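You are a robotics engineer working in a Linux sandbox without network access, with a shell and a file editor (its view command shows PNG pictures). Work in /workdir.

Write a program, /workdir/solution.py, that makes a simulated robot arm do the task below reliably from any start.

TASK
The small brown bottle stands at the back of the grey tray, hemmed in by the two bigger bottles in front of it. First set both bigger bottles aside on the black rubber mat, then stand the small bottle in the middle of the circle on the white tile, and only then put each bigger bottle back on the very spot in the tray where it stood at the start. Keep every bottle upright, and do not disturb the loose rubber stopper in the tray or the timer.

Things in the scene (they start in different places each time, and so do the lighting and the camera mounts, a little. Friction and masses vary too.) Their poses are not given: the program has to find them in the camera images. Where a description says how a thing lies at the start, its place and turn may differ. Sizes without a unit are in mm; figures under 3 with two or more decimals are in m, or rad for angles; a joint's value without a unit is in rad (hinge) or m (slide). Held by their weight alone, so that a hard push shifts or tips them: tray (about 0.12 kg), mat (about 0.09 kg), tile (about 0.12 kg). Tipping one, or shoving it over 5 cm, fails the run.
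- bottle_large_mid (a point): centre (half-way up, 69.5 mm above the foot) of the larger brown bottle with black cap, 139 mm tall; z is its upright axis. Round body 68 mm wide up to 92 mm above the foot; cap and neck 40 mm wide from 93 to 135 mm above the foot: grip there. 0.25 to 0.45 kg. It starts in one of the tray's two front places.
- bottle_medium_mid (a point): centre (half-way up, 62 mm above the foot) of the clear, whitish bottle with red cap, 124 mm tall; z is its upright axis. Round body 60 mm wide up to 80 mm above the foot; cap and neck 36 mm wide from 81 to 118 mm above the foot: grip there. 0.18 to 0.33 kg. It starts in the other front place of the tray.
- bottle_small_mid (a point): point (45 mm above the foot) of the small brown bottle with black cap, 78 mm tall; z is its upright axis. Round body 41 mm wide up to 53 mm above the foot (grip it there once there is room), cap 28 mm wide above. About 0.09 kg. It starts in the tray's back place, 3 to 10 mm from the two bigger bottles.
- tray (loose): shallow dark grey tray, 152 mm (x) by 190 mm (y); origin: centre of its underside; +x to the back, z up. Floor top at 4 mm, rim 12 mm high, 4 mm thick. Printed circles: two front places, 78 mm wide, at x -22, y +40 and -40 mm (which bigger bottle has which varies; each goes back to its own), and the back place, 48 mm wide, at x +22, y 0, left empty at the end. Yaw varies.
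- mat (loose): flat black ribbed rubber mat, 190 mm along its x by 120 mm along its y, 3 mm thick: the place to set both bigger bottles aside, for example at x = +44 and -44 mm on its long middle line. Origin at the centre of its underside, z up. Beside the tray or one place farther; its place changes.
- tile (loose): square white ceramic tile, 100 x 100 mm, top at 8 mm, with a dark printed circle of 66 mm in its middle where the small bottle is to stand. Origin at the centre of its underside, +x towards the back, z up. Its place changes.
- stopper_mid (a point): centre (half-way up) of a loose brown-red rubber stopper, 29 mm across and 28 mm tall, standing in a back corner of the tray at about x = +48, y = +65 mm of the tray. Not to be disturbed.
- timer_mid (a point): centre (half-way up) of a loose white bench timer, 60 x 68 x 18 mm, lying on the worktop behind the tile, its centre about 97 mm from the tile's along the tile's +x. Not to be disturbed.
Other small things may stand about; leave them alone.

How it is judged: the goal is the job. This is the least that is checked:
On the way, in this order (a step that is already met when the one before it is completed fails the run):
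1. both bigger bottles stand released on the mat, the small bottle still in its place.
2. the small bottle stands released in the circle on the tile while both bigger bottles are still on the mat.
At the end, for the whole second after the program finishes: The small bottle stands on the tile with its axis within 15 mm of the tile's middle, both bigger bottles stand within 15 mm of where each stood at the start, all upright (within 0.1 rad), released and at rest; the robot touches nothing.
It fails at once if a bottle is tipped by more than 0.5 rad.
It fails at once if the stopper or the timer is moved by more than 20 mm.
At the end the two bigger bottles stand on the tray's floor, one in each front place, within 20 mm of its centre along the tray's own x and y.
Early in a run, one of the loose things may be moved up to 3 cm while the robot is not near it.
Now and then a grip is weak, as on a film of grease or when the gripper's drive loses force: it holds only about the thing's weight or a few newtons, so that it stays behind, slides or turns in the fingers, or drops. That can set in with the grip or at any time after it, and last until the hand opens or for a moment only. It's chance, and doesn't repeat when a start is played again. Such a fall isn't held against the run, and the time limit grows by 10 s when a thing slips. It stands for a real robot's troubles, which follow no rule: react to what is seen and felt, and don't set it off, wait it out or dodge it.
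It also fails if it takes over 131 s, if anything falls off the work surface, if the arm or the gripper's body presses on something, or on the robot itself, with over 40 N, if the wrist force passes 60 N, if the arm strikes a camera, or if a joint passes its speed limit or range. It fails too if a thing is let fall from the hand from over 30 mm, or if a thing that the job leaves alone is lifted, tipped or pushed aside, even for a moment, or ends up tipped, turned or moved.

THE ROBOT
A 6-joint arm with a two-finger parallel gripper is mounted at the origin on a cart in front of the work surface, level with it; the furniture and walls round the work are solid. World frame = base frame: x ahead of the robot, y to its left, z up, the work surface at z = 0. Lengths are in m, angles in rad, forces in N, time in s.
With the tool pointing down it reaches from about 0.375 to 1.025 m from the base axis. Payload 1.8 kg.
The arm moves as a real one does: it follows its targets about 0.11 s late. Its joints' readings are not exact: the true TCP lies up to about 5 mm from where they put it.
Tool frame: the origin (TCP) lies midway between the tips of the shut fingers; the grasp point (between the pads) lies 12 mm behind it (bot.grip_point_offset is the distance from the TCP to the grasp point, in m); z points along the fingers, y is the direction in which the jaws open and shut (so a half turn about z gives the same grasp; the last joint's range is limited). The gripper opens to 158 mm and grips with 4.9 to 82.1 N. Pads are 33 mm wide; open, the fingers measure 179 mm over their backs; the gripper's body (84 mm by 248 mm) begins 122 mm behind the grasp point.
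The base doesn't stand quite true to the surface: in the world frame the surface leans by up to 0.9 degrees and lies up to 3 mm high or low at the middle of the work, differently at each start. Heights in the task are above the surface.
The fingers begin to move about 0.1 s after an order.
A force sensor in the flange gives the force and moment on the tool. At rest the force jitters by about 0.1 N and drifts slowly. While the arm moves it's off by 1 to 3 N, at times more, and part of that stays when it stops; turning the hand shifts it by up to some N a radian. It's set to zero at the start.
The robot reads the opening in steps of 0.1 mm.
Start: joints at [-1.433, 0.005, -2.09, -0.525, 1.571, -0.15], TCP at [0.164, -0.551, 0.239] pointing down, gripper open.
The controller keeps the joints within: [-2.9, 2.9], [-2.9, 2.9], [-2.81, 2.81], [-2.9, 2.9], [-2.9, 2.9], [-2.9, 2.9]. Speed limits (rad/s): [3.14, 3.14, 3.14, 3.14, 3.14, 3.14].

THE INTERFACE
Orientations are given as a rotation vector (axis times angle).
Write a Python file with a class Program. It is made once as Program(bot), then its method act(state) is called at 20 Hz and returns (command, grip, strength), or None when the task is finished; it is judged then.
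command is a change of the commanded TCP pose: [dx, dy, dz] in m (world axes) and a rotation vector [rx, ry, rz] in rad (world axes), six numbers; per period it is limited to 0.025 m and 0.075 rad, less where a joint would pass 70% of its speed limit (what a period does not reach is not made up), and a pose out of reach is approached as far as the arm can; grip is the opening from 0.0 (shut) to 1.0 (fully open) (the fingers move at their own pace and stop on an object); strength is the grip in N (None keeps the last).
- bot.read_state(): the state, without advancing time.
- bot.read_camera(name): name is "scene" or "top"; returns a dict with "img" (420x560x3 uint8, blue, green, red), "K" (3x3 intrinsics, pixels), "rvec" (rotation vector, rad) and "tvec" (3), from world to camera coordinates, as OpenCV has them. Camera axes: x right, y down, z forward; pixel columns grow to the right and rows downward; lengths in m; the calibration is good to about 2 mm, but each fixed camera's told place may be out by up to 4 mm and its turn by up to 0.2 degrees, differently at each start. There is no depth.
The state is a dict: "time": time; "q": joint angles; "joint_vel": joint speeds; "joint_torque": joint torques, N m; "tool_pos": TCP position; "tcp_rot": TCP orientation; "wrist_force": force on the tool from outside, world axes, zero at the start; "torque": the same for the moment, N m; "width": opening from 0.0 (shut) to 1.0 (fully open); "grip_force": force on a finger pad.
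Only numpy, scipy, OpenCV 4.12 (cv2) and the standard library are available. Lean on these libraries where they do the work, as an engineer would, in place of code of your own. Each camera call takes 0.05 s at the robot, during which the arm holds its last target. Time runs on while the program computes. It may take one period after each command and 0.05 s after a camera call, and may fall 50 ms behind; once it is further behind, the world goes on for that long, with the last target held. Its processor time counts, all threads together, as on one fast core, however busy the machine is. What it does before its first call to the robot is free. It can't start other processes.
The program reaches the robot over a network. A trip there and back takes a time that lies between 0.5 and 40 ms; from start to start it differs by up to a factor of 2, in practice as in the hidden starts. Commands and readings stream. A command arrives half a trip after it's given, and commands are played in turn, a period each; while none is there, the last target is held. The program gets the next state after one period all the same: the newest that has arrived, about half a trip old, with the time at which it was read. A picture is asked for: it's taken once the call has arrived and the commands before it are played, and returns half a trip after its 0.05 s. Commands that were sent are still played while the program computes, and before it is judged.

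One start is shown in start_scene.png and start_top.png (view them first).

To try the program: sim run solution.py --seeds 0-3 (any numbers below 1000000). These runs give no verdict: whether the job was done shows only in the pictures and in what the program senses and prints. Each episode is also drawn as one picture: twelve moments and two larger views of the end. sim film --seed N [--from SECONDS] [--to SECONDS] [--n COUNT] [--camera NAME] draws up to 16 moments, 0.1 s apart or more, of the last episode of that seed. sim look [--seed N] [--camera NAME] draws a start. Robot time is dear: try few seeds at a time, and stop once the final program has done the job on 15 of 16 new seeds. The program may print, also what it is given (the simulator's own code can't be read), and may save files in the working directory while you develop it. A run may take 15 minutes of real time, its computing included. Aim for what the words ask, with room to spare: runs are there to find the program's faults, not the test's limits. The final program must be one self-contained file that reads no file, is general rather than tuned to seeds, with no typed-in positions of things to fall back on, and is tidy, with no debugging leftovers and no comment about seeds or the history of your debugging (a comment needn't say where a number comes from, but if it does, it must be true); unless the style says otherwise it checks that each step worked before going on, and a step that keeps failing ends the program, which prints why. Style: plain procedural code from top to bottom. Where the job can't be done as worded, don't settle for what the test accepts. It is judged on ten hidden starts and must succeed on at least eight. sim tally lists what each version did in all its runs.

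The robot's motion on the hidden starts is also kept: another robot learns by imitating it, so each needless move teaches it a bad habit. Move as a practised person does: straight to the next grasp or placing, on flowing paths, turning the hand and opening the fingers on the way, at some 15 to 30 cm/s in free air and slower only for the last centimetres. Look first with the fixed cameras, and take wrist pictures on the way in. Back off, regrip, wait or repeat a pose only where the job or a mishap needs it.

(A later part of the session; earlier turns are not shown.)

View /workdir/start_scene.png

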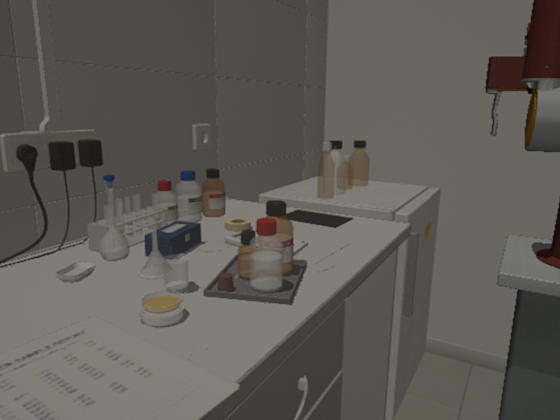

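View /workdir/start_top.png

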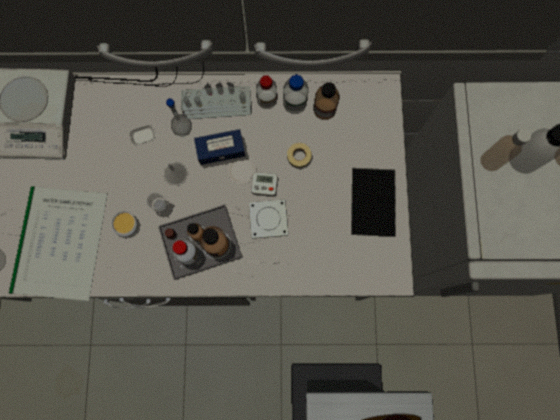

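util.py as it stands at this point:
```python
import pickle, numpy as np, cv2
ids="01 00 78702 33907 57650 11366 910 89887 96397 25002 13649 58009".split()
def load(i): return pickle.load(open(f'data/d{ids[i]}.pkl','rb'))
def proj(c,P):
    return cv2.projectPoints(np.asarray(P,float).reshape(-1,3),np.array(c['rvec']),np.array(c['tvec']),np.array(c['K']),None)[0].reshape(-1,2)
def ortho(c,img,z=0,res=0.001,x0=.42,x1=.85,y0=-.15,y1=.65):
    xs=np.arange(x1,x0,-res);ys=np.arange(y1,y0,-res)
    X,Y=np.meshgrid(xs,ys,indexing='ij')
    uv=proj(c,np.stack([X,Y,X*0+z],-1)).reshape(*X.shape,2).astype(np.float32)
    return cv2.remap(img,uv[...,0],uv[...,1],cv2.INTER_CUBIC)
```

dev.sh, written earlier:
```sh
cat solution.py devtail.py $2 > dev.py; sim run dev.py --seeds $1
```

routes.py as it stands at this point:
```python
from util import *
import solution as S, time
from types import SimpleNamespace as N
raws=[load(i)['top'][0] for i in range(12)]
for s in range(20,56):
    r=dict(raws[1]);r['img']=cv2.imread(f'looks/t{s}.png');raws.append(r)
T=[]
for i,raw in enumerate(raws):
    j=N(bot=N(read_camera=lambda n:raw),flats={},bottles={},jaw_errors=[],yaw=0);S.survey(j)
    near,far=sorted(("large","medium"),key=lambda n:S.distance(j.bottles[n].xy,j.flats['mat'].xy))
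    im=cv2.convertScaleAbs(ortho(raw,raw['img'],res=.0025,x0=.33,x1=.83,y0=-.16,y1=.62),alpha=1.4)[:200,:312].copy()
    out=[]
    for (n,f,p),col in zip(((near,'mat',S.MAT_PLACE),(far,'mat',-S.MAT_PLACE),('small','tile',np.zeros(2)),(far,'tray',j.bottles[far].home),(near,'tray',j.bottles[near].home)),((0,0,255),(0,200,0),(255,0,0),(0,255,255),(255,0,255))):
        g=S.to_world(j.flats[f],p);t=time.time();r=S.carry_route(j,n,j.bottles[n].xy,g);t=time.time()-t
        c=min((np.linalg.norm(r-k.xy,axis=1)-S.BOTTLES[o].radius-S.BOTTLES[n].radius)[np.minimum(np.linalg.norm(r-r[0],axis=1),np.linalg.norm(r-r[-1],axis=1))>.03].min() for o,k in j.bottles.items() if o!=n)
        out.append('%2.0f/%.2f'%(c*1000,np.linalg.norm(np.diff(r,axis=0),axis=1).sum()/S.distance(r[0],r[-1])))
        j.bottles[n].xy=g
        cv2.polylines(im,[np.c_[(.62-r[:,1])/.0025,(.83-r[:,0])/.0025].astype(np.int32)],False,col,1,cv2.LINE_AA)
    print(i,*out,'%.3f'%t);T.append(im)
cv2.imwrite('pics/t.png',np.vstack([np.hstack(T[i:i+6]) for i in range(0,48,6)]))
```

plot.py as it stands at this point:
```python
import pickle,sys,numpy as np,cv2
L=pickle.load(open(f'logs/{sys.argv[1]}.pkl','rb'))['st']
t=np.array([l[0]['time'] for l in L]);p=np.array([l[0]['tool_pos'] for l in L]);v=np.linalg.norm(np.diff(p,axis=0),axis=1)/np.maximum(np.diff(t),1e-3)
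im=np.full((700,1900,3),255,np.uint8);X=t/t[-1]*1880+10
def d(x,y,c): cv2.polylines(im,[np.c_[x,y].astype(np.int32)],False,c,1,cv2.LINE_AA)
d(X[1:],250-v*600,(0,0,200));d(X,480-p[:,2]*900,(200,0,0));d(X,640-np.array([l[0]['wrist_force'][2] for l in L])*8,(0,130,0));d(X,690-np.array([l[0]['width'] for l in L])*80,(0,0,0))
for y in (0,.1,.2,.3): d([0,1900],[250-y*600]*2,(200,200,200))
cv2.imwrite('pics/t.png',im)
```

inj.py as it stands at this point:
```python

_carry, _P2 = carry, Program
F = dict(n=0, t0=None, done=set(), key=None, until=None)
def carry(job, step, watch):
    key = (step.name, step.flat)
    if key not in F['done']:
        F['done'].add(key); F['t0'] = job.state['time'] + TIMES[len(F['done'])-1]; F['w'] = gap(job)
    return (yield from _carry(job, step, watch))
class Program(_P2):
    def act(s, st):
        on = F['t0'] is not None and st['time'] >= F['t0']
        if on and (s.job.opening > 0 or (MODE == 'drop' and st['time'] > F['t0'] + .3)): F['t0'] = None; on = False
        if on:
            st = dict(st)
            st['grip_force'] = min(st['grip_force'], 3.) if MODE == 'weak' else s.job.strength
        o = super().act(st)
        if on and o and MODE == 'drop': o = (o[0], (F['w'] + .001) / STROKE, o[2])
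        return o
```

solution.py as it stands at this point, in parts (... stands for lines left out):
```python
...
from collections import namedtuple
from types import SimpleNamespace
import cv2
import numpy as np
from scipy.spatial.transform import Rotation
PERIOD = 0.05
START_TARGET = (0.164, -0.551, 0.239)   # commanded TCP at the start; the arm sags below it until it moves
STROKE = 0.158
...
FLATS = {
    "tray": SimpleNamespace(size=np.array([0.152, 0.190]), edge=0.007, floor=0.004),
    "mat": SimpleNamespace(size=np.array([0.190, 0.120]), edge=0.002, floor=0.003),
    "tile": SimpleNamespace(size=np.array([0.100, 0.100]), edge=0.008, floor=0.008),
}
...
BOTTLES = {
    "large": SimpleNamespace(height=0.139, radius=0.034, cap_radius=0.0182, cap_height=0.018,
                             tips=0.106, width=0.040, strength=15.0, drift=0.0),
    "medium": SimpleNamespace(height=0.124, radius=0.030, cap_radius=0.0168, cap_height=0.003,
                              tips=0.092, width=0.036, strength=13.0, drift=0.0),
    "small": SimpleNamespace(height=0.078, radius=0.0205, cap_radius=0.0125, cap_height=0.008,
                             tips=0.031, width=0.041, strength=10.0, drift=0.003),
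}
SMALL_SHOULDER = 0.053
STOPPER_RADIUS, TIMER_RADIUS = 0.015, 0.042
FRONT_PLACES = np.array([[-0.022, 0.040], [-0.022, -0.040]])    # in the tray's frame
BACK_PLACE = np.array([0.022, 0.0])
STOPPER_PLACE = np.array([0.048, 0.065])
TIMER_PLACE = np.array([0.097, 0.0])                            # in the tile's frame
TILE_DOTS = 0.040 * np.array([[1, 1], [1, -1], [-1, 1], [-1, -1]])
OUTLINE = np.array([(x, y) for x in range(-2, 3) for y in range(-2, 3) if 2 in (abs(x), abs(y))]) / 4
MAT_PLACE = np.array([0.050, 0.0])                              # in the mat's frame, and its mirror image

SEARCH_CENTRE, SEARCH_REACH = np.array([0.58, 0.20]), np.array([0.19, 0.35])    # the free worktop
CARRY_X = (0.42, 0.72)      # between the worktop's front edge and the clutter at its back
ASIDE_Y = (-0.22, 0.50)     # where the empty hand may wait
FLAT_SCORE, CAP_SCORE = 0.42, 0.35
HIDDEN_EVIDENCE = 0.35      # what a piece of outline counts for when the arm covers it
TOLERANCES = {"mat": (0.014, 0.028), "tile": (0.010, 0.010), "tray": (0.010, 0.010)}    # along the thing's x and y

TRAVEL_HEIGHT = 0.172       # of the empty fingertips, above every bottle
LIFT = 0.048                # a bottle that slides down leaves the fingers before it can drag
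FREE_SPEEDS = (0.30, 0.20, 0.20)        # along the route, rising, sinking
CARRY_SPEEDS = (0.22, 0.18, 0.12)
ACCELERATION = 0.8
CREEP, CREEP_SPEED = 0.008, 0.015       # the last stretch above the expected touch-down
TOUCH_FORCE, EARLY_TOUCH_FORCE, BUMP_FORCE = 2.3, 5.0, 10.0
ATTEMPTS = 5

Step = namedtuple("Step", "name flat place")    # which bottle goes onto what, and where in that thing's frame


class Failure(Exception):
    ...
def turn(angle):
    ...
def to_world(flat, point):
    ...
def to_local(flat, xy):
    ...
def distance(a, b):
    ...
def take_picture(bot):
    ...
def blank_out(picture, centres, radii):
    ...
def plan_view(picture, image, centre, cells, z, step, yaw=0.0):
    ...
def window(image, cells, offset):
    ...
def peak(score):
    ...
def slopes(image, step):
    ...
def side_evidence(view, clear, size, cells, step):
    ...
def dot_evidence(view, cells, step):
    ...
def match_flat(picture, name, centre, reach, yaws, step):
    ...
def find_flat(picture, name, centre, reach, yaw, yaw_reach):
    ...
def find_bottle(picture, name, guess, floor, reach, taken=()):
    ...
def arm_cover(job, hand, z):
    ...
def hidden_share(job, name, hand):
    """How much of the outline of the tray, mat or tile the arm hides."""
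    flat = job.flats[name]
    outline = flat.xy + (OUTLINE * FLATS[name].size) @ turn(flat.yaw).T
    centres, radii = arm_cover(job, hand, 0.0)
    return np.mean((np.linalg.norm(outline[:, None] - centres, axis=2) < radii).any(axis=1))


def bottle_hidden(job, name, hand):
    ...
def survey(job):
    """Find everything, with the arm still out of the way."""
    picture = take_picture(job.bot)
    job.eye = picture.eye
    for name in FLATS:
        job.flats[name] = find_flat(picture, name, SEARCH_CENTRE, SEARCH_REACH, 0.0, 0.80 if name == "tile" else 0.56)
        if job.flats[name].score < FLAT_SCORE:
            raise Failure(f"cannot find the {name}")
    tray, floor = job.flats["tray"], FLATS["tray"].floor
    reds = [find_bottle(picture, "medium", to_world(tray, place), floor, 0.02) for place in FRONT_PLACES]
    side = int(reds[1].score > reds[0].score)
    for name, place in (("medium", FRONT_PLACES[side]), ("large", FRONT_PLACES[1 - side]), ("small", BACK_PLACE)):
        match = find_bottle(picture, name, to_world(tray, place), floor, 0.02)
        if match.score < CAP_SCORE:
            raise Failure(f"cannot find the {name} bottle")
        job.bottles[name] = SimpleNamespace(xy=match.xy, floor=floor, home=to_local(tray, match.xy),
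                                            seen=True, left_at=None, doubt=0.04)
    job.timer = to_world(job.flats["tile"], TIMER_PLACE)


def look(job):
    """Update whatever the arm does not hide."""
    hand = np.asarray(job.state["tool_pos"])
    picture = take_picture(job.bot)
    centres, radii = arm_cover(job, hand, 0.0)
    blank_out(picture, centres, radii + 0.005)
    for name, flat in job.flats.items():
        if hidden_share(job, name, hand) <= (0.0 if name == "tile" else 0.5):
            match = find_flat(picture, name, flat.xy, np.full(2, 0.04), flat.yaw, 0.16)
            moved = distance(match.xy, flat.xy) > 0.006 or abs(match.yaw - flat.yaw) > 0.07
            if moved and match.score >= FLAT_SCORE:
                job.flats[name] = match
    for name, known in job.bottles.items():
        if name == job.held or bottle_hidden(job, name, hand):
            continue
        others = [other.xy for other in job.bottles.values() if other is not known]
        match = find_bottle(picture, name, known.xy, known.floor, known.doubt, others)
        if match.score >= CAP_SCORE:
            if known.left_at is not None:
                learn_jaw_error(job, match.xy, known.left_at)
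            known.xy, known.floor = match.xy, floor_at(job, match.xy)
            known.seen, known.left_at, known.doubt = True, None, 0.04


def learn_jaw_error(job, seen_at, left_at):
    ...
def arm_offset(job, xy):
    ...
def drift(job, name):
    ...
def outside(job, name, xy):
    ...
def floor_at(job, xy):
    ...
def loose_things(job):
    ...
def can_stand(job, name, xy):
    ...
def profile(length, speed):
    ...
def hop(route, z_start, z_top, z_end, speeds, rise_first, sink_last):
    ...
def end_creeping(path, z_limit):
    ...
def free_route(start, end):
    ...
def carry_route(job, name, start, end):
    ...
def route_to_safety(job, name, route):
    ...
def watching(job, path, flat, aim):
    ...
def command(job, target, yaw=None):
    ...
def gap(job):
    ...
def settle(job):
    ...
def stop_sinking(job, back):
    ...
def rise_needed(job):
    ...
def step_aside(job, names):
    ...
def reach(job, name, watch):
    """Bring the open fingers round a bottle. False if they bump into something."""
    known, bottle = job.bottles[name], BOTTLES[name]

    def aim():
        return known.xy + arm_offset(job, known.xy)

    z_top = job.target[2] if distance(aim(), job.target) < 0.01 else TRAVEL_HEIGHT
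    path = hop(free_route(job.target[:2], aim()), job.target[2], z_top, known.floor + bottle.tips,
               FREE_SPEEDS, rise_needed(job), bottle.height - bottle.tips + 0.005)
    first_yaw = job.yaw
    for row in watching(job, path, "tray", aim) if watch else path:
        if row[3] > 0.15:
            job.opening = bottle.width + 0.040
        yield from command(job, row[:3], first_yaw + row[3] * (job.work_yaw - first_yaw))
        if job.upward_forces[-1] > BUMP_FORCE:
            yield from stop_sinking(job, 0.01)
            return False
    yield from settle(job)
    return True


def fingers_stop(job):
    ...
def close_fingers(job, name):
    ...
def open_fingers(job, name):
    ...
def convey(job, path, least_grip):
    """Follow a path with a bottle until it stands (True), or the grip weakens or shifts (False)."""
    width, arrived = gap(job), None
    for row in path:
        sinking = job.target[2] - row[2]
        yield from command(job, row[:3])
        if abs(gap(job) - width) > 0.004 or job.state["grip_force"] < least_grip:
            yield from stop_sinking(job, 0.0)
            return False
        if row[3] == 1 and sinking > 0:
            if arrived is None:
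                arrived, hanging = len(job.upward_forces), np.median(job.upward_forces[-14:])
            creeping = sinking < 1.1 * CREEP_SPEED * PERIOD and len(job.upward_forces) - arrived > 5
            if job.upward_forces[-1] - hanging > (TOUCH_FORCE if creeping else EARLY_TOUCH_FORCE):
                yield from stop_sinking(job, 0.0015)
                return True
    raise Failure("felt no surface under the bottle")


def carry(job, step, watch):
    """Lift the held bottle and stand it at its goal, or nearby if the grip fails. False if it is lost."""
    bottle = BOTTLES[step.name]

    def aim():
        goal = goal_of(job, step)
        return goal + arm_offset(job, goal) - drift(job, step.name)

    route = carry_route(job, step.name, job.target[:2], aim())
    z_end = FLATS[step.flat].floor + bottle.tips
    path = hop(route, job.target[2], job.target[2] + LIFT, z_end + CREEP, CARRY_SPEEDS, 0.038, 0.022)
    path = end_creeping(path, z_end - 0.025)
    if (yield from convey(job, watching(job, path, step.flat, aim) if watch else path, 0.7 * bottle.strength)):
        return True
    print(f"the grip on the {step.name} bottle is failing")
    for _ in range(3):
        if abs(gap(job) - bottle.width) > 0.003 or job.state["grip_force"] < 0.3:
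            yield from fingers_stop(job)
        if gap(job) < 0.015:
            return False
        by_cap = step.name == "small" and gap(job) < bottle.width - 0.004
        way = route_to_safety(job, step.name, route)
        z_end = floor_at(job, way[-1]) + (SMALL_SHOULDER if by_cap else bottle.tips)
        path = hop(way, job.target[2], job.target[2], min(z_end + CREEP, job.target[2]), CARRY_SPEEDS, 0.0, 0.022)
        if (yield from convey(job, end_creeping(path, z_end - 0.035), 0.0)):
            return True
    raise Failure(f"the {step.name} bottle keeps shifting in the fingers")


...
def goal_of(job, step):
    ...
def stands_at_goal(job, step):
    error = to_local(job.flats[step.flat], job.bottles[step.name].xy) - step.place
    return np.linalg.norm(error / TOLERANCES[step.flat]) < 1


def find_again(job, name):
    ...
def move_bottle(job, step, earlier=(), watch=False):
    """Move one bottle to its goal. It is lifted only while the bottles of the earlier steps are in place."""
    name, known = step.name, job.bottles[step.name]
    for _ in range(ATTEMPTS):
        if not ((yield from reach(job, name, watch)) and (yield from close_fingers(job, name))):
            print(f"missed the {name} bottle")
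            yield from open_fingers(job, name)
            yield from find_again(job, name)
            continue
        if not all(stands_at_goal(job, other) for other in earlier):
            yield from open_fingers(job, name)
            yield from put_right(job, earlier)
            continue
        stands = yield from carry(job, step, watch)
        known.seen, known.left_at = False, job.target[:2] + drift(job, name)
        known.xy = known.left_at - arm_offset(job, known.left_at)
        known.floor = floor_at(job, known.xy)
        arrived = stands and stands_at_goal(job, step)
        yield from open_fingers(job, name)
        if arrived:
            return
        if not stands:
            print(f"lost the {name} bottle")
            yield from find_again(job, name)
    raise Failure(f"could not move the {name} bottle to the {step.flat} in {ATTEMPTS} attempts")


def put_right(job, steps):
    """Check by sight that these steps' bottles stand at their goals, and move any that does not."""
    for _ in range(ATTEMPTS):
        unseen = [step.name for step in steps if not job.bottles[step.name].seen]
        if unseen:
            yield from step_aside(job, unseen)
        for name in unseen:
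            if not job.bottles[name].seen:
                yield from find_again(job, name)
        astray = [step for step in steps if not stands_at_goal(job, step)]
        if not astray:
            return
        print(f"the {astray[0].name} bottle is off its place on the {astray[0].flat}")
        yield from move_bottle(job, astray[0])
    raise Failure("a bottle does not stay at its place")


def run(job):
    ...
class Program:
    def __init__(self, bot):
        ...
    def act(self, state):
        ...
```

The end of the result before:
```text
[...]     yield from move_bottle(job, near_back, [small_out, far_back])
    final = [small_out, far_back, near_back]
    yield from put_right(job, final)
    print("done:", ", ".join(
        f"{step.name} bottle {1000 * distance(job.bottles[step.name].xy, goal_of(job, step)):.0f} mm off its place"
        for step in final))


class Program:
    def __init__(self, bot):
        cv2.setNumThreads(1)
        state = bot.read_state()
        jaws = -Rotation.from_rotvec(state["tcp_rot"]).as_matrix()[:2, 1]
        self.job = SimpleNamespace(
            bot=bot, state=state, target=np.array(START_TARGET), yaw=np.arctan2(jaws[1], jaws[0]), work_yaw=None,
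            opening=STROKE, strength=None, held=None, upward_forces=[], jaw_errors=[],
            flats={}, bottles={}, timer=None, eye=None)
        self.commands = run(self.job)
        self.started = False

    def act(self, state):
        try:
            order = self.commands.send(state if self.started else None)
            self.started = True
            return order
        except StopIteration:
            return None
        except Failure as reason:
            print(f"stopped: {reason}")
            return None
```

```bash
cd /workdir; python3 - <<'E'
s=open('solution.py').read()
def rep(a,b):
    global s
    assert s.count(a)==1,a
    s=s.replace(a,b)
rep("seen=True, left_at=None, doubt=0.04)","seen=True, missing=False, left_at=None, doubt=0.04)")
rep('''        if match.score >= CAP_SCORE:
            if known.left_at is not None:
                learn_jaw_error(job, match.xy, known.left_at)
            known.xy, known.floor = match.xy, floor_at(job, match.xy)
            known.seen, known.left_at, known.doubt = True, None, 0.04
''','''        known.seen, known.missing = match.score >= CAP_SCORE, match.score < CAP_SCORE
        if known.seen:
            if known.left_at is not None:
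                learn_jaw_error(job, match.xy, known.left_at)
            known.xy, known.floor, known.left_at, known.doubt = match.xy, floor_at(job, match.xy), None, 0.04
''')
rep('''    error = to_local(job.flats[step.flat], job.bottles[step.name].xy) - step.place
    return np.linalg.norm(error / TOLERANCES[step.flat]) < 1''','''    """By sight; or, while the arm still hides the bottle, by where it was felt to touch down."""
    known = job.bottles[step.name]
    error = to_local(job.flats[step.flat], known.xy) - step.place
    return not known.missing and np.linalg.norm(error / TOLERANCES[step.flat]) < 1''')
rep("known.seen, known.left_at = False, job.target","known.seen, known.missing, known.left_at = False, False, job.target")
rep('''        arrived = stands and stands_at_goal(job, step)
        yield from open_fingers(job, name)
        if arrived:
            return
        if not stands:
            print(f"lost the {name} bottle")
            yield from find_again(job, name)
''','''        yield from open_fingers(job, name)
        if not stands:
            print(f"lost the {name} bottle")
            yield from find_again(job, name)
        if stands_at_goal(job, step):
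            return
''')
rep('''            if not job.bottles[name].seen:
                yield from find_again''','''            if not job.bottles[name].seen:
                yield from find_again''')
open('solution.py','w').write(s)
E
for s in $(seq 100 163); do p=$(sim look --seed $s --camera top | awk '{print $2}'); mv $p looks/t$s.png; done
cat > tv4.py <<'E'
from util import *
import solution as S
from types import SimpleNamespace as N
raw0=load(0)['top'][0];R=[];T=[]
for s in range(100,164):
    raw=dict(raw0);raw['img']=cv2.imread(f'looks/t{s}.png');j=N(bot=N(read_camera=lambda n:raw),flats={},bottles={})
    try:S.survey(j)
    except S.Failure as e: print(s,e,j.flats);continue
    pic=S.take_picture(j.bot)
    R.append([v.score for v in j.flats.values()]+[S.find_bottle(pic,n,v.xy,.004,.02).score for n,v in j.bottles.items()]+[abs(v.yaw) for v in j.flats.values()]+[v.home[0] for v in j.bottles.values()])
    im=raw['img'].copy()
    for n,v in j.flats.items():
        P=[[*S.to_world(v,np.array(q)*S.FLATS[n].size/2),.005] for q in((1,1),(1,-1),(-1,-1),(-1,1))]
        cv2.polylines(im,[np.round(proj(raw,P)).astype(np.int32)],True,(0,255,0))
    for n,v in j.bottles.items(): cv2.circle(im,tuple(np.round(proj(raw,[*v.xy,S.BOTTLES[n].height])[0]).astype(int).tolist()),1,(0,255,255),-1)
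    T.append(cv2.resize(cv2.convertScaleAbs(im[130:310,120:440],alpha=1.3),None,fx=.75,fy=.75,interpolation=cv2.INTER_AREA))
print(np.round(np.percentile(R,[0,5,50,100],axis=0),3))
T+=[T[0]*0]*(64-len(T));cv2.imwrite('pics/t.png',np.vstack([np.hstack(T[i:i+8]) for i in range(0,64,8)]))
E
python3 tv4.py
```

View /workdir/pics/t.png

```text
[[ 0.664  0.88   0.758  0.906  0.579  0.382  0.     0.     0.    -0.026
  -0.027  0.018]
 [ 0.73   0.935  0.803  0.928  0.645  0.437  0.02   0.     0.02  -0.025
  -0.026  0.02 ]
 [ 0.86   0.975  0.856  0.949  0.752  0.518  0.2    0.08   0.2   -0.021
  -0.022  0.022]
 [ 0.927  0.997  0.912  0.962  0.873  0.599  0.5    0.24   0.56  -0.018
  -0.018  0.025]]
```

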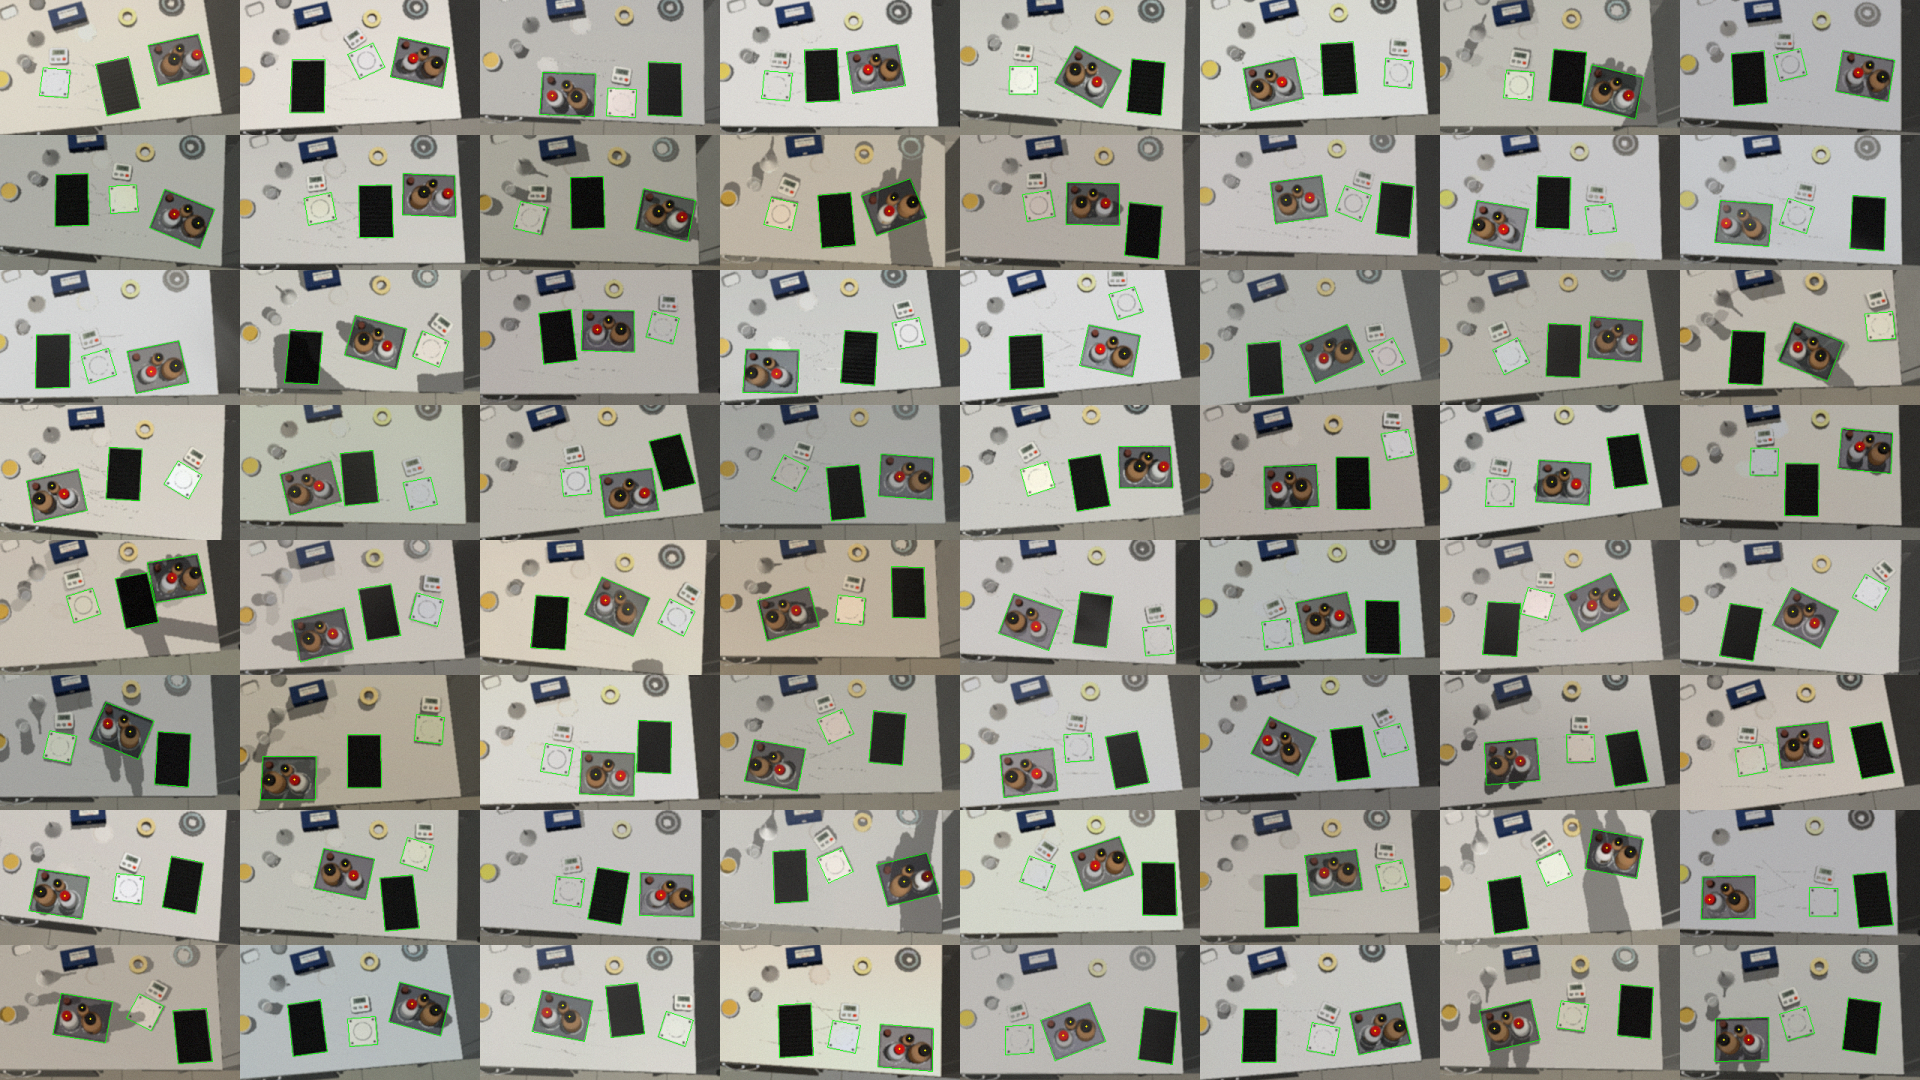

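```bash
cd /workdir; python3 - <<'E'
s=open('solution.py').read()
def rep(a,b):
    global s
    assert s.count(a)==1,a
    s=s.replace(a,b)
rep("np.array([0.58, 0.20]), np.array([0.19, 0.35])","np.array([0.61, 0.20]), np.array([0.22, 0.35])")
rep('0.80 if name == "tile" else 0.56)','0.80 if name == "tile" else 0.64)')
rep("FLAT_SCORE, CAP_SCORE = 0.42, 0.35","FLAT_SCORE, CAP_SCORE = 0.42, 0.35     # the least that counts as found\nCROWDED_CAP_SCORE = 0.25    # the same at the start, when the bottles overlap in the picture")
rep("        if match.score < CAP_SCORE:\n            raise","        if match.score < CROWDED_CAP_SCORE:\n            raise")
rep("/ 4\nMAT_PLACE","/ 4  # of a unit square\nMAT_PLACE")
open('solution.py','w').write(s)
E
awk 'length>120' solution.py; python3 tv4.py | head -2; sim run solution.py --seeds 120,106,132,141,104,140
```

```text
OUTLINE = np.array([(x, y) for x in range(-2, 3) for y in range(-2, 3) if 2 in (abs(x), abs(y))]) / 4  # of a unit square
[[ 0.667  0.895  0.766  0.906  0.58   0.381  0.     0.     0.    -0.026
  -0.027  0.018]
seed 120: ran (35.08 s, 0.11 s of it while the program computed)
  peaks (forces smoothed over 0.04 s; joint_speed as a share of its limit): {'wrist_N': 8.94, 'joint_speed': 0.29}
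  printed:
    done: small bottle 1 mm off its place, large bottle 3 mm off its place, medium bottle 2 mm off its place
seed 106: ran (31.18 s, 0.11 s of it while the program computed)
  peaks (forces smoothed over 0.04 s; joint_speed as a share of its limit): {'wrist_N': 14.24, 'joint_speed': 0.29}
  printed:
    done: small bottle 2 mm off its place, medium bottle 2 mm off its place, large bottle 2 mm off its place
seed 132: ran (31.62 s, 0.19 s of it while the program computed)
  peaks (forces smoothed over 0.04 s; joint_speed as a share of its limit): {'wrist_N': 14.36, 'joint_speed': 0.22}
  printed:
    done: small bottle 4 mm off its place, large bottle 2 mm off its place, medium bottle 1 mm off its place
seed 141: ran (36.01 s, 0.12 s of it while the program computed)
  peaks (forces smoothed over 0.04 s; joint_speed as a share of its limit): {'wrist_N': 16.53, 'joint_speed': 0.25}
  printed:
    done: small bottle 3 mm off its place, large bottle 2 mm off its place, medium bottle 4 mm off its place
seed 104: ran (32.42 s, 0.08 s of it while the program computed)
  peaks (forces smoothed over 0.04 s; joint_speed as a share of its limit): {'wrist_N': 11.82, 'joint_speed': 0.3}
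  printed:
    done: small bottle 4 mm off its place, large bottle 2 mm off its place, medium bottle 2 mm off its place
seed 140: ran (35.13 s, 0.06 s of it while the program computed)
  peaks (forces smoothed over 0.04 s; joint_speed as a share of its limit): {'wrist_N': 15.86, 'joint_speed': 0.29}
  printed:
    done: small bottle 3 mm off its place, medium bottle 2 mm off its place, large bottle 0 mm off its place
seed 104 drawn, picture: /workdir/pics/film_39_104.png
seed 106 drawn, picture: /workdir/pics/film_39_106.png
seed 120 drawn, picture: /workdir/pics/film_39_120.png
seed 132 drawn, picture: /workdir/pics/film_39_132.png
seed 140 drawn, picture: /workdir/pics/film_39_140.png
seed 141 drawn, picture: /workdir/pics/film_39_141.png
6 run
```

View /workdir/pics/film_39_120.png

```bash
cd /workdir; sim run solution.py --seeds 200-209; sim tally | tail -3
```

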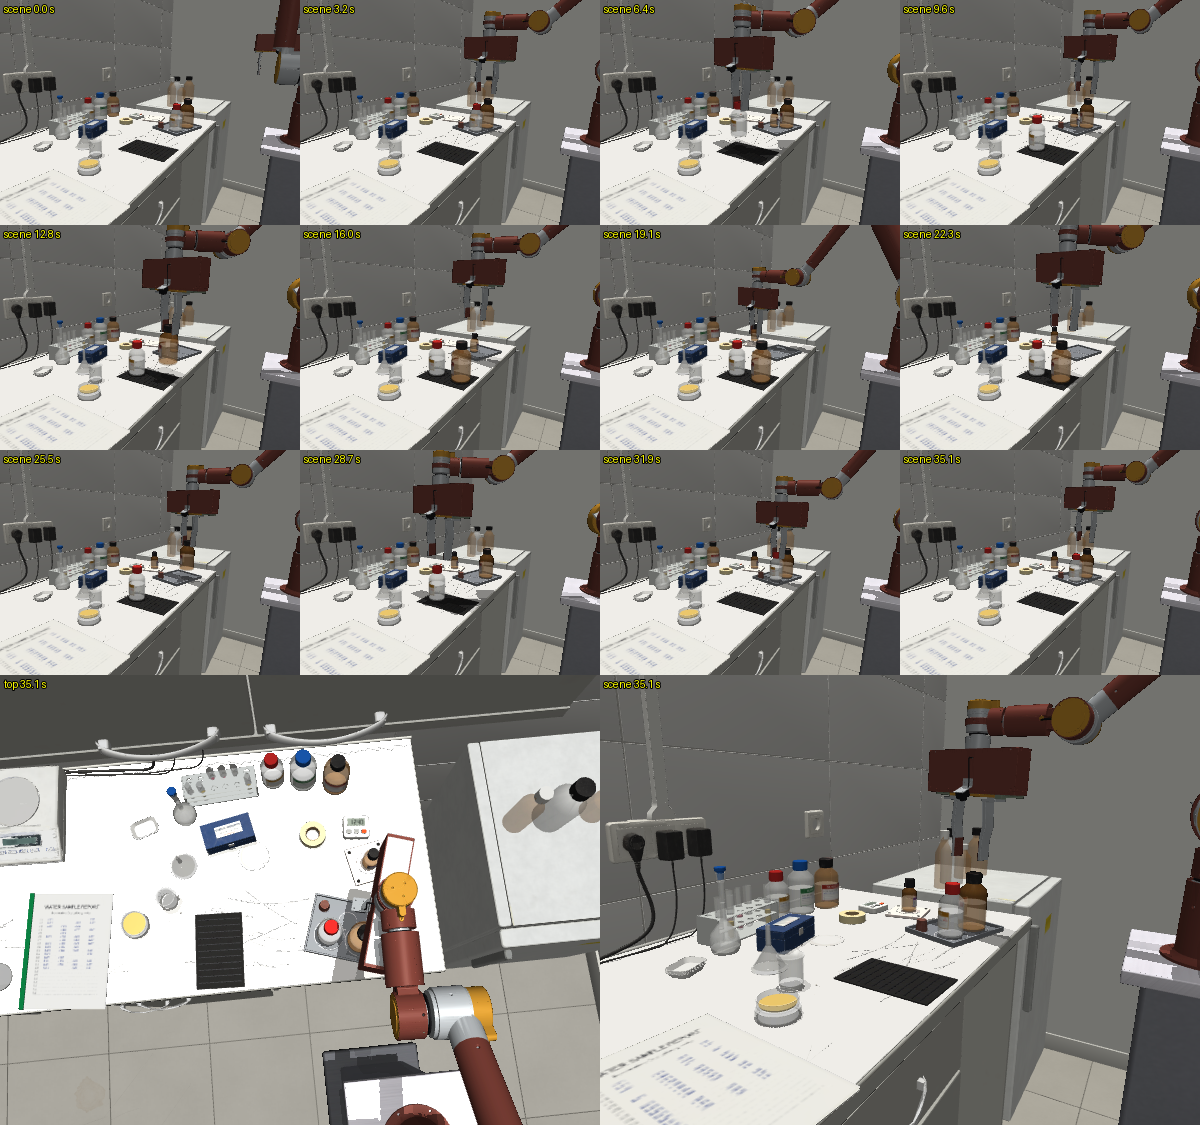

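```text
seed 200: ran (31.33 s, 0.09 s of it while the program computed)
  peaks (forces smoothed over 0.04 s; joint_speed as a share of its limit): {'wrist_N': 16.3, 'joint_speed': 0.27}
  printed:
    done: small bottle 2 mm off its place, large bottle 2 mm off its place, medium bottle 3 mm off its place
seed 201: ran (40.32 s, 0.14 s of it while the program computed)
  peaks (forces smoothed over 0.04 s; joint_speed as a share of its limit): {'wrist_N': 19.61, 'joint_speed': 0.26}
  printed:
    done: small bottle 4 mm off its place, large bottle 1 mm off its place, medium bottle 2 mm off its place
seed 202: ran (24.43 s, 0.14 s of it while the program computed)
  peaks (forces smoothed over 0.04 s; joint_speed as a share of its limit): {'wrist_N': 15.42, 'joint_speed': 0.24}
  printed:
    the grip on the small bottle is failing
    stopped: felt no surface under the bottle
seed 203: ran (38.73 s, 0.14 s of it while the program computed)
  peaks (forces smoothed over 0.04 s; joint_speed as a share of its limit): {'wrist_N': 14.29, 'joint_speed': 0.24}
  printed:
    done: small bottle 0 mm off its place, medium bottle 4 mm off its place, large bottle 3 mm off its place
seed 204: ran (33.51 s, 0.12 s of it while the program computed)
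  peaks (forces smoothed over 0.04 s; joint_speed as a share of its limit): {'wrist_N': 13.23, 'joint_speed': 0.25}
  printed:
    done: small bottle 3 mm off its place, large bottle 2 mm off its place, medium bottle 2 mm off its place
seed 205: ran (33.61 s, 0.13 s of it while the program computed)
  peaks (forces smoothed over 0.04 s; joint_speed as a share of its limit): {'wrist_N': 13.82, 'joint_speed': 0.24}
  printed:
    done: small bottle 4 mm off its place, large bottle 1 mm off its place, medium bottle 2 mm off its place
seed 206: ran (32.03 s, 0.11 s of it while the program computed)
  peaks (forces smoothed over 0.04 s; joint_speed as a share of its limit): {'wrist_N': 16.08, 'joint_speed': 0.23}
  printed:
    done: small bottle 2 mm off its place, medium bottle 2 mm off its place, large bottle 1 mm off its place
seed 207: ran (37.13 s, 0.11 s of it while the program computed)
  peaks (forces smoothed over 0.04 s; joint_speed as a share of its limit): {'wrist_N': 9.23, 'joint_speed': 0.26}
  printed:
    done: small bottle 3 mm off its place, medium bottle 5 mm off its place, large bottle 1 mm off its place
seed 208: ran (38.48 s, 0.09 s of it while the program computed)
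  peaks (forces smoothed over 0.04 s; joint_speed as a share of its limit): {'wrist_N': 13.21, 'joint_speed': 0.22}
  printed:
    done: small bottle 2 mm off its place, large bottle 3 mm off its place, medium bottle 2 mm off its place
seed 209: ran (37.03 s, 0.12 s of it while the program computed)
  peaks (forces smoothed over 0.04 s; joint_speed as a share of its limit): {'wrist_N': 8.49, 'joint_speed': 0.29}
  printed:
    done: small bottle 3 mm off its place, large bottle 1 mm off its place, medium bottle 2 mm off its place
seed 200 drawn, picture: /workdir/pics/film_49_200.png
seed 201 drawn, picture: /workdir/pics/film_49_201.png
seed 202 drawn, picture: /workdir/pics/film_49_202.png
seed 203 drawn, picture: /workdir/pics/film_49_203.png
seed 204 drawn, picture: /workdir/pics/film_49_204.png
seed 205 drawn, picture: /workdir/pics/film_49_205.png
seed 206 drawn, picture: /workdir/pics/film_49_206.png
seed 207 drawn, picture: /workdir/pics/film_49_207.png
seed 208 drawn, picture: /workdir/pics/film_49_208.png
seed 209 drawn, picture: /workdir/pics/film_49_209.png
10 run
version 9, dev.py: 2 runs, on seeds 12-13; peak wrist force 7 N, highest fall 29 mm, largest shift of a thing to be left alone 372 mm
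version 10, dev.py: 2 runs, on seeds 14-15; peak wrist force 18 N, highest fall 477 mm, largest shift of a thing to be left alone 988 mm
version 11, solution.py as it stands: 16 runs, on seeds 104,106,120,132,140-141,200-209; peak wrist force 20 N, highest fall 0 mm, largest shift of a thing to be left alone 495 mm
```

```bash
cd /workdir; sim film --seed 202 --from 19.2 --to 23.2 --n 16; sim film --seed 202 --from 19.2 --to 23.2 --n 16 --camera top
```

View /workdir/pics/film_49_202.png

```text
picture: /workdir/pics/part_6_202.png
picture: /workdir/pics/part_7_202.png
```

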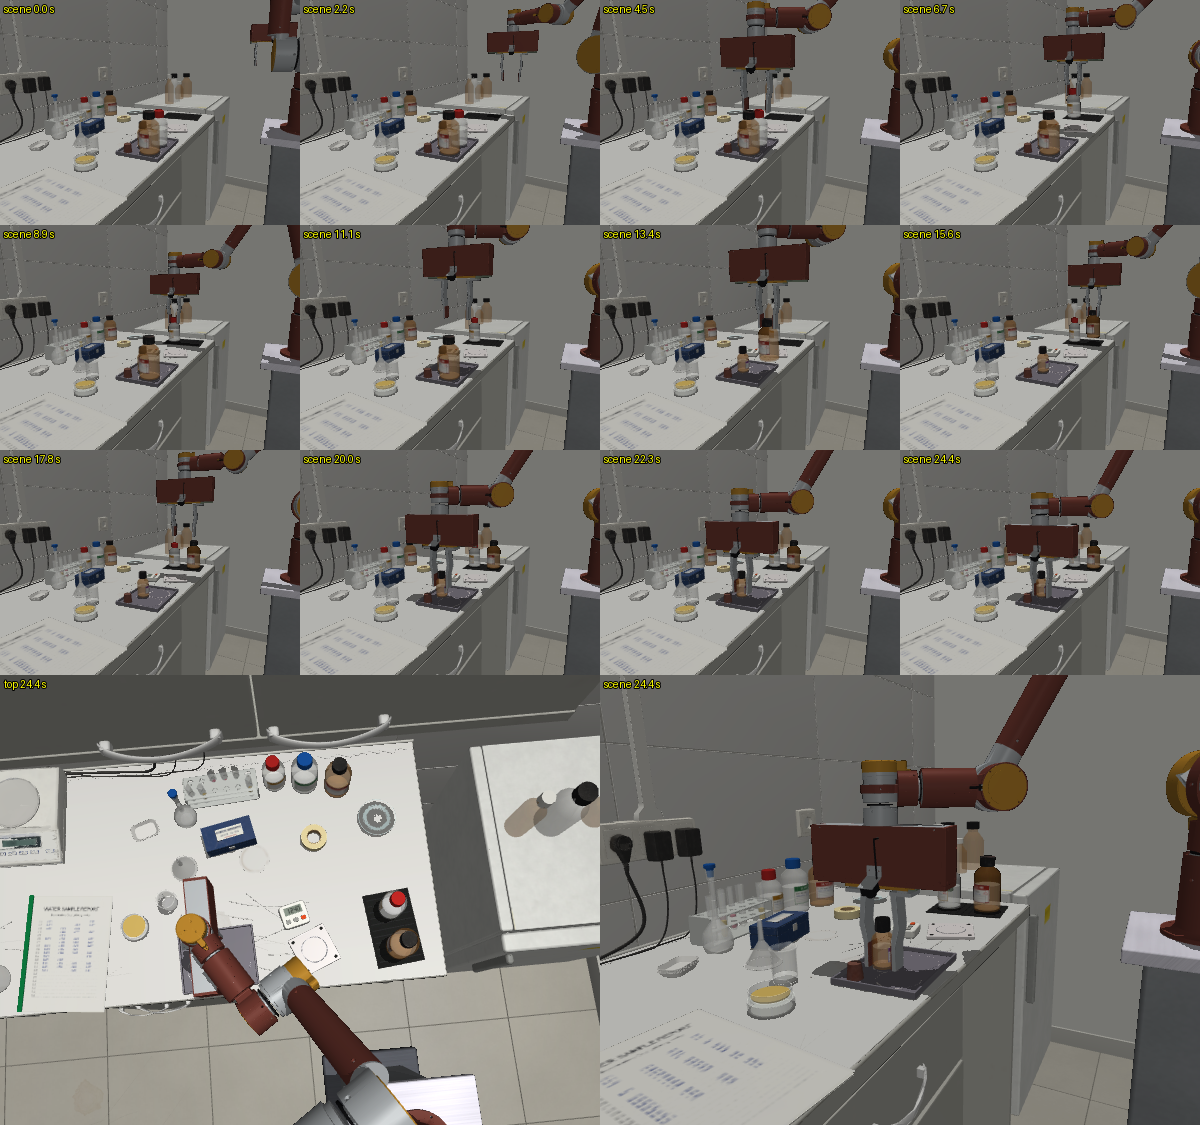

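```bash
cd /workdir; python3 - <<'E'
s=open('solution.py').read()
def rep(a,b):
    global s
    assert s.count(a)==1,a
    s=s.replace(a,b)
rep('''    raise Failure("felt no surface under the bottle")''','''    return True''')
rep('''    """Follow a path with a bottle until it stands (True), or the grip weakens or shifts (False)."""''',
'''    """Follow a path with a bottle until it stands (True), or the grip weakens or shifts (False).

    Slippery fingers feel no touch-down, so paths end low enough that the bottle stands there in any case.
    """''')
rep("end_creeping(path, z_end - 0.025)","end_creeping(path, z_end - HEIGHT_DOUBT)")
rep('''        if (yield from convey(job, end_creeping(path, z_end - 0.035), 0.0)):''','''        doubt = 0.002 if distance(way[-1], route[0]) < 0.002 else HEIGHT_DOUBT     # its old spot's height is known
        if (yield from convey(job, end_creeping(path, z_end - doubt), 0.0)):''')
rep("TOUCH_FORCE, EARLY","HEIGHT_DOUBT = 0.014        # how much lower than expected a surface may lie\nTOUCH_FORCE, EARLY")
rep("OUTLINE = np.array([(x, y) for x in range(-2, 3) for y in range(-2, 3) if 2 in (abs(x), abs(y))]) / 4  # of a unit square\n","")
rep("\nSEARCH_CENTRE, SEARCH_REACH =","UNIT_OUTLINE = np.array([(x, y) for x in range(-2, 3) for y in range(-2, 3) if 2 in (abs(x), abs(y))]) / 4\n\nSEARCH_CENTRE, SEARCH_REACH =")
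rep("(OUTLINE *","(UNIT_OUTLINE *")
open('solution.py','w').write(s)
E
awk 'length>120' solution.py
(sed "s/if on and o and MODE == 'drop'/if on and o and o[1] == 0/" inj.py; echo "MODE='weak';TIMES=[0,1e3,.15,.2,1e3]") > i3.py; sh dev.sh 202 i3.py
```

```text
seed 202: ran (54.2 s, 0.1 s of it while the program computed)
  peaks (forces smoothed over 0.04 s; joint_speed as a share of its limit): {'wrist_N': 14.95, 'joint_speed': 0.24}
  printed:
    3.47 look mat[-16  14]
    5.13 the grip on the medium bottle is failing
    13.18 look medium[ 2 -3]
    20.84 look large[-2 -2]
    21.38 the grip on the small bottle is failing
    28.38 look small[ 3 -2]
    28.96 the grip on the large bottle is failing
    37.72 look large[-4  9]
    38.28 the large bottle is off its place on the tray
    44.80 look large[3 0]
    52.80 look medium[1 4]
    52.80 done: small bottle 3 mm off its place, large bottle 3 mm off its place, medium bottle 4 mm off its place
    52.80 log 69983 jaw [-2.2 -0.5 -4.5 -0.1 -3.3 -2.9] final {'medium': [0.7, 4.1], 'large': [2.9, -0.2], 'small': [3.1, -1.6]}
seed 202 drawn, picture: /workdir/pics/film_50_202.png
1 run
```

```bash
cd /workdir; sim run solution.py --seeds 300-315 | grep -v -e drawn -e printed; sim tally | tail -1
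```

```text
seed 300: ran (32.57 s, 0.31 s of it while the program computed)
  peaks (forces smoothed over 0.04 s; joint_speed as a share of its limit): {'wrist_N': 9.37, 'joint_speed': 0.28}
    done: small bottle 2 mm off its place, large bottle 2 mm off its place, medium bottle 1 mm off its place
seed 301: ran (36.73 s, 0.1 s of it while the program computed)
  peaks (forces smoothed over 0.04 s; joint_speed as a share of its limit): {'wrist_N': 10.2, 'joint_speed': 0.28}
    done: small bottle 1 mm off its place, medium bottle 4 mm off its place, large bottle 1 mm off its place
seed 302: ran (33.94 s, 0.1 s of it while the program computed)
  peaks (forces smoothed over 0.04 s; joint_speed as a share of its limit): {'wrist_N': 13.37, 'joint_speed': 0.26}
    done: small bottle 8 mm off its place, medium bottle 1 mm off its place, large bottle 2 mm off its place
seed 303: ran (37.44 s, 0.14 s of it while the program computed)
  peaks (forces smoothed over 0.04 s; joint_speed as a share of its limit): {'wrist_N': 10.59, 'joint_speed': 0.22}
    done: small bottle 5 mm off its place, medium bottle 2 mm off its place, large bottle 1 mm off its place
seed 304: ran (40.57 s, 0.1 s of it while the program computed)
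  peaks (forces smoothed over 0.04 s; joint_speed as a share of its limit): {'wrist_N': 15.45, 'joint_speed': 0.25}
    done: small bottle 2 mm off its place, large bottle 2 mm off its place, medium bottle 3 mm off its place
seed 305: ran (38.66 s, 0.07 s of it while the program computed)
  peaks (forces smoothed over 0.04 s; joint_speed as a share of its limit): {'wrist_N': 9.15, 'joint_speed': 0.26}
    done: small bottle 4 mm off its place, medium bottle 2 mm off its place, large bottle 4 mm off its place
seed 306: ran (33.12 s, 0.06 s of it while the program computed)
  peaks (forces smoothed over 0.04 s; joint_speed as a share of its limit): {'wrist_N': 11.28, 'joint_speed': 0.26}
    done: small bottle 3 mm off its place, large bottle 2 mm off its place, medium bottle 1 mm off its place
seed 307: ran (34.7 s, 0.07 s of it while the program computed)
  peaks (forces smoothed over 0.04 s; joint_speed as a share of its limit): {'wrist_N': 8.82, 'joint_speed': 0.26}
    done: small bottle 1 mm off its place, large bottle 1 mm off its place, medium bottle 2 mm off its place
seed 308: ran (32.88 s, 0.09 s of it while the program computed)
  peaks (forces smoothed over 0.04 s; joint_speed as a share of its limit): {'wrist_N': 8.09, 'joint_speed': 0.24}
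    done: small bottle 1 mm off its place, large bottle 2 mm off its place, medium bottle 2 mm off its place
seed 309: ran (39.72 s, 0.08 s of it while the program computed)
  peaks (forces smoothed over 0.04 s; joint_speed as a share of its limit): {'wrist_N': 8.47, 'joint_speed': 0.22}
    done: small bottle 9 mm off its place, medium bottle 4 mm off its place, large bottle 2 mm off its place
seed 310: ran (32.51 s, 0.12 s of it while the program computed)
  peaks (forces smoothed over 0.04 s; joint_speed as a share of its limit): {'wrist_N': 17.6, 'joint_speed': 0.28}
    done: small bottle 3 mm off its place, large bottle 2 mm off its place, medium bottle 2 mm off its place
seed 311: ran (33.18 s, 0.07 s of it while the program computed)
  peaks (forces smoothed over 0.04 s; joint_speed as a share of its limit): {'wrist_N': 14.47, 'joint_speed': 0.26}
    done: small bottle 4 mm off its place, large bottle 2 mm off its place, medium bottle 3 mm off its place
seed 312: ran (39.13 s, 0.08 s of it while the program computed)
  peaks (forces smoothed over 0.04 s; joint_speed as a share of its limit): {'wrist_N': 13.64, 'joint_speed': 0.23}
    done: small bottle 2 mm off its place, large bottle 1 mm off its place, medium bottle 2 mm off its place
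seed 313: ran (34.33 s, 0.1 s of it while the program computed)
  peaks (forces smoothed over 0.04 s; joint_speed as a share of its limit): {'wrist_N': 10.34, 'joint_speed': 0.26}
    done: small bottle 3 mm off its place, medium bottle 3 mm off its place, large bottle 2 mm off its place
seed 314: ran (32.17 s, 0.1 s of it while the program computed)
  peaks (forces smoothed over 0.04 s; joint_speed as a share of its limit): {'wrist_N': 14.61, 'joint_speed': 0.22}
    done: small bottle 0 mm off its place, large bottle 1 mm off its place, medium bottle 2 mm off its place
seed 315: ran (32.81 s, 0.1 s of it while the program computed)
  peaks (forces smoothed over 0.04 s; joint_speed as a share of its limit): {'wrist_N': 15.3, 'joint_speed': 0.24}
    done: small bottle 3 mm off its place, large bottle 2 mm off its place, medium bottle 2 mm off its place
16 run
version 13, solution.py as it stands: 16 runs, on seeds 300-315; peak wrist force 18 N, highest fall 0 mm, largest shift of a thing to be left alone 4 mm
```

```bash
cd /workdir; python3 -c "
import cv2,glob,numpy as np
T=[]
for s in range(300,316):
    im=cv2.imread(glob.glob(f'pics/film_*_{s}.png')[0]);T.append(cv2.convertScaleAbs(cv2.resize(im[840:1020,780:1070],(480,298),interpolation=cv2.INTER_CUBIC),alpha=1.25))
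cv2.imwrite('pics/t.png',np.vstack([np.hstack(T[i:i+4]) for i in range(0,16,4)]))"; grep -n -i -e seed -e debug solution.py; ls pics/film_*_309.png
```

View /workdir/pics/t.png

```text
pics/film_66_309.png
```

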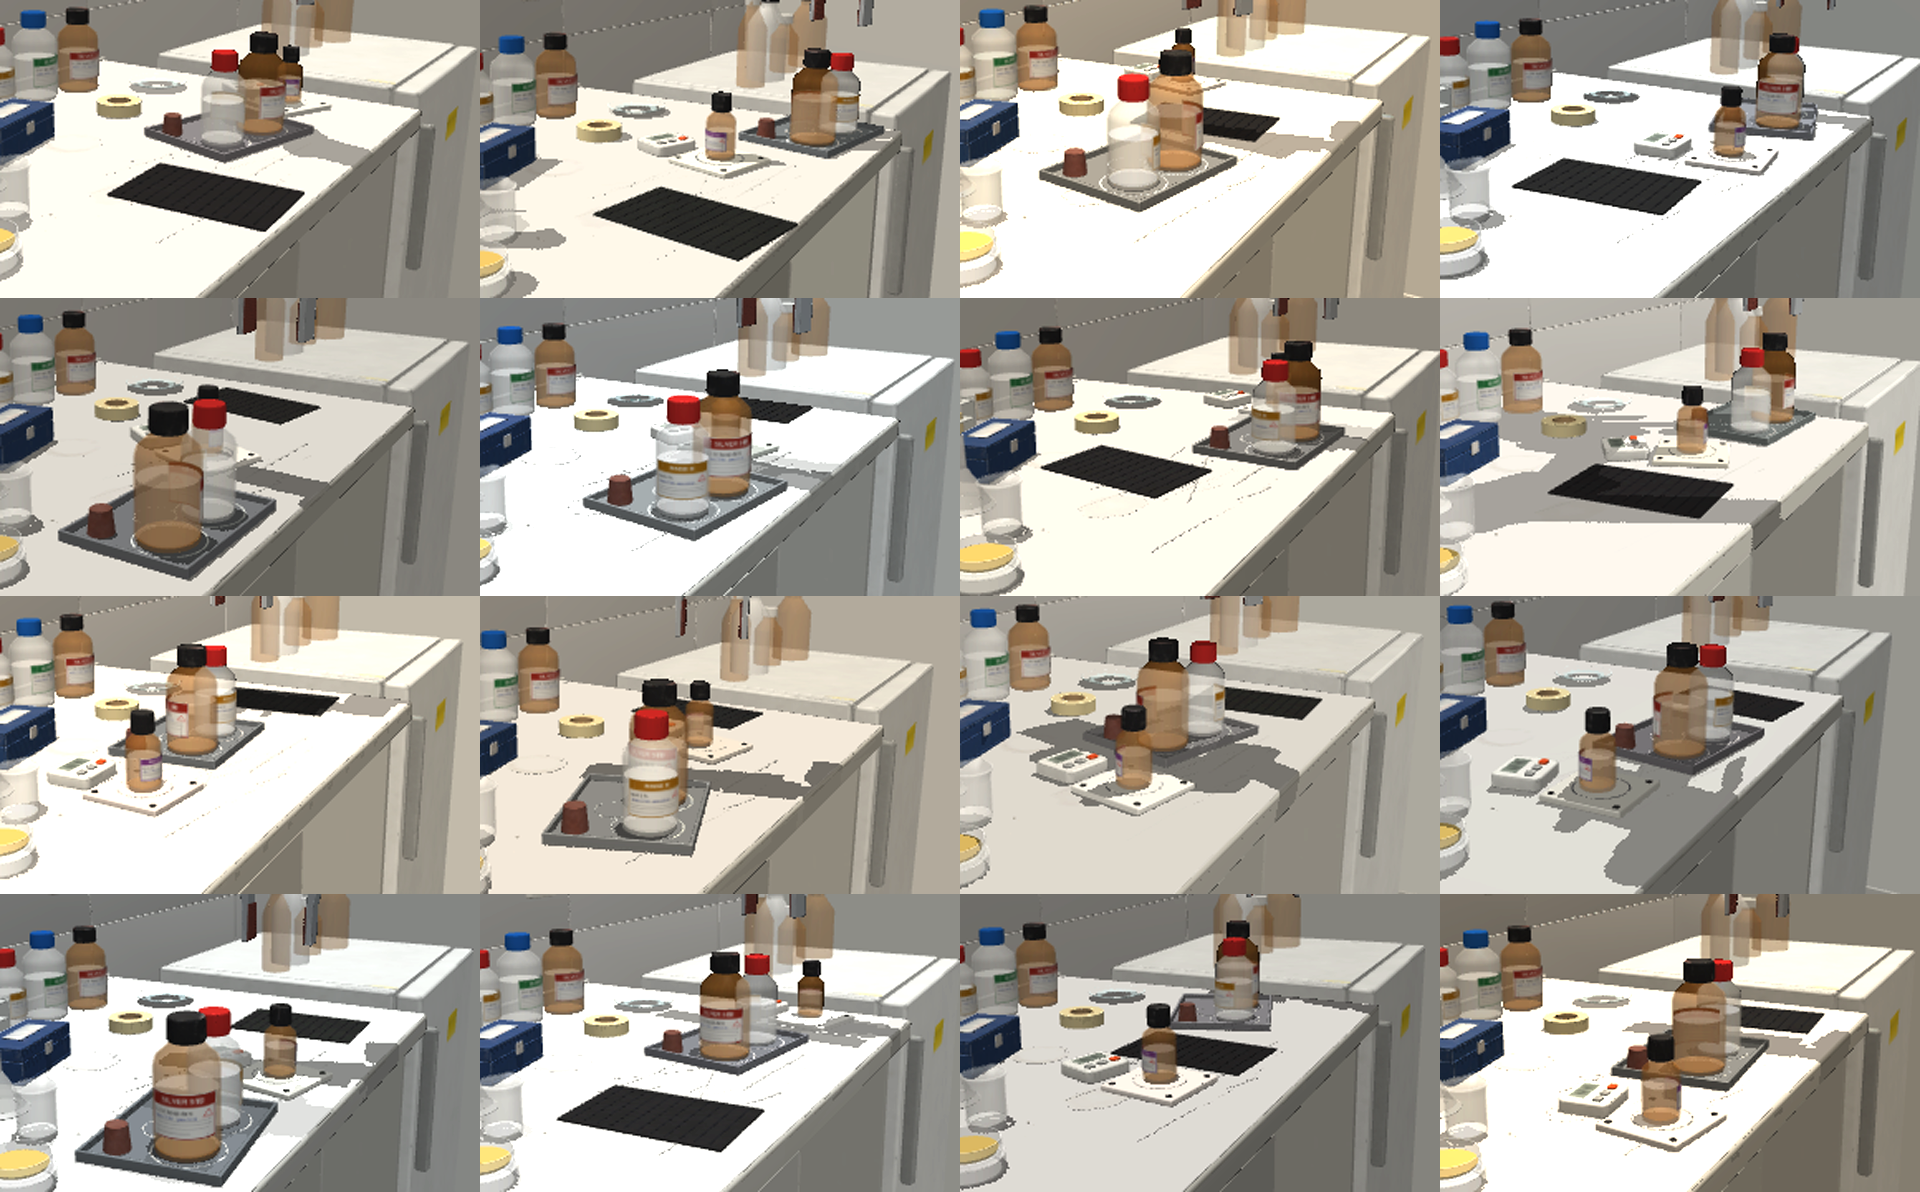

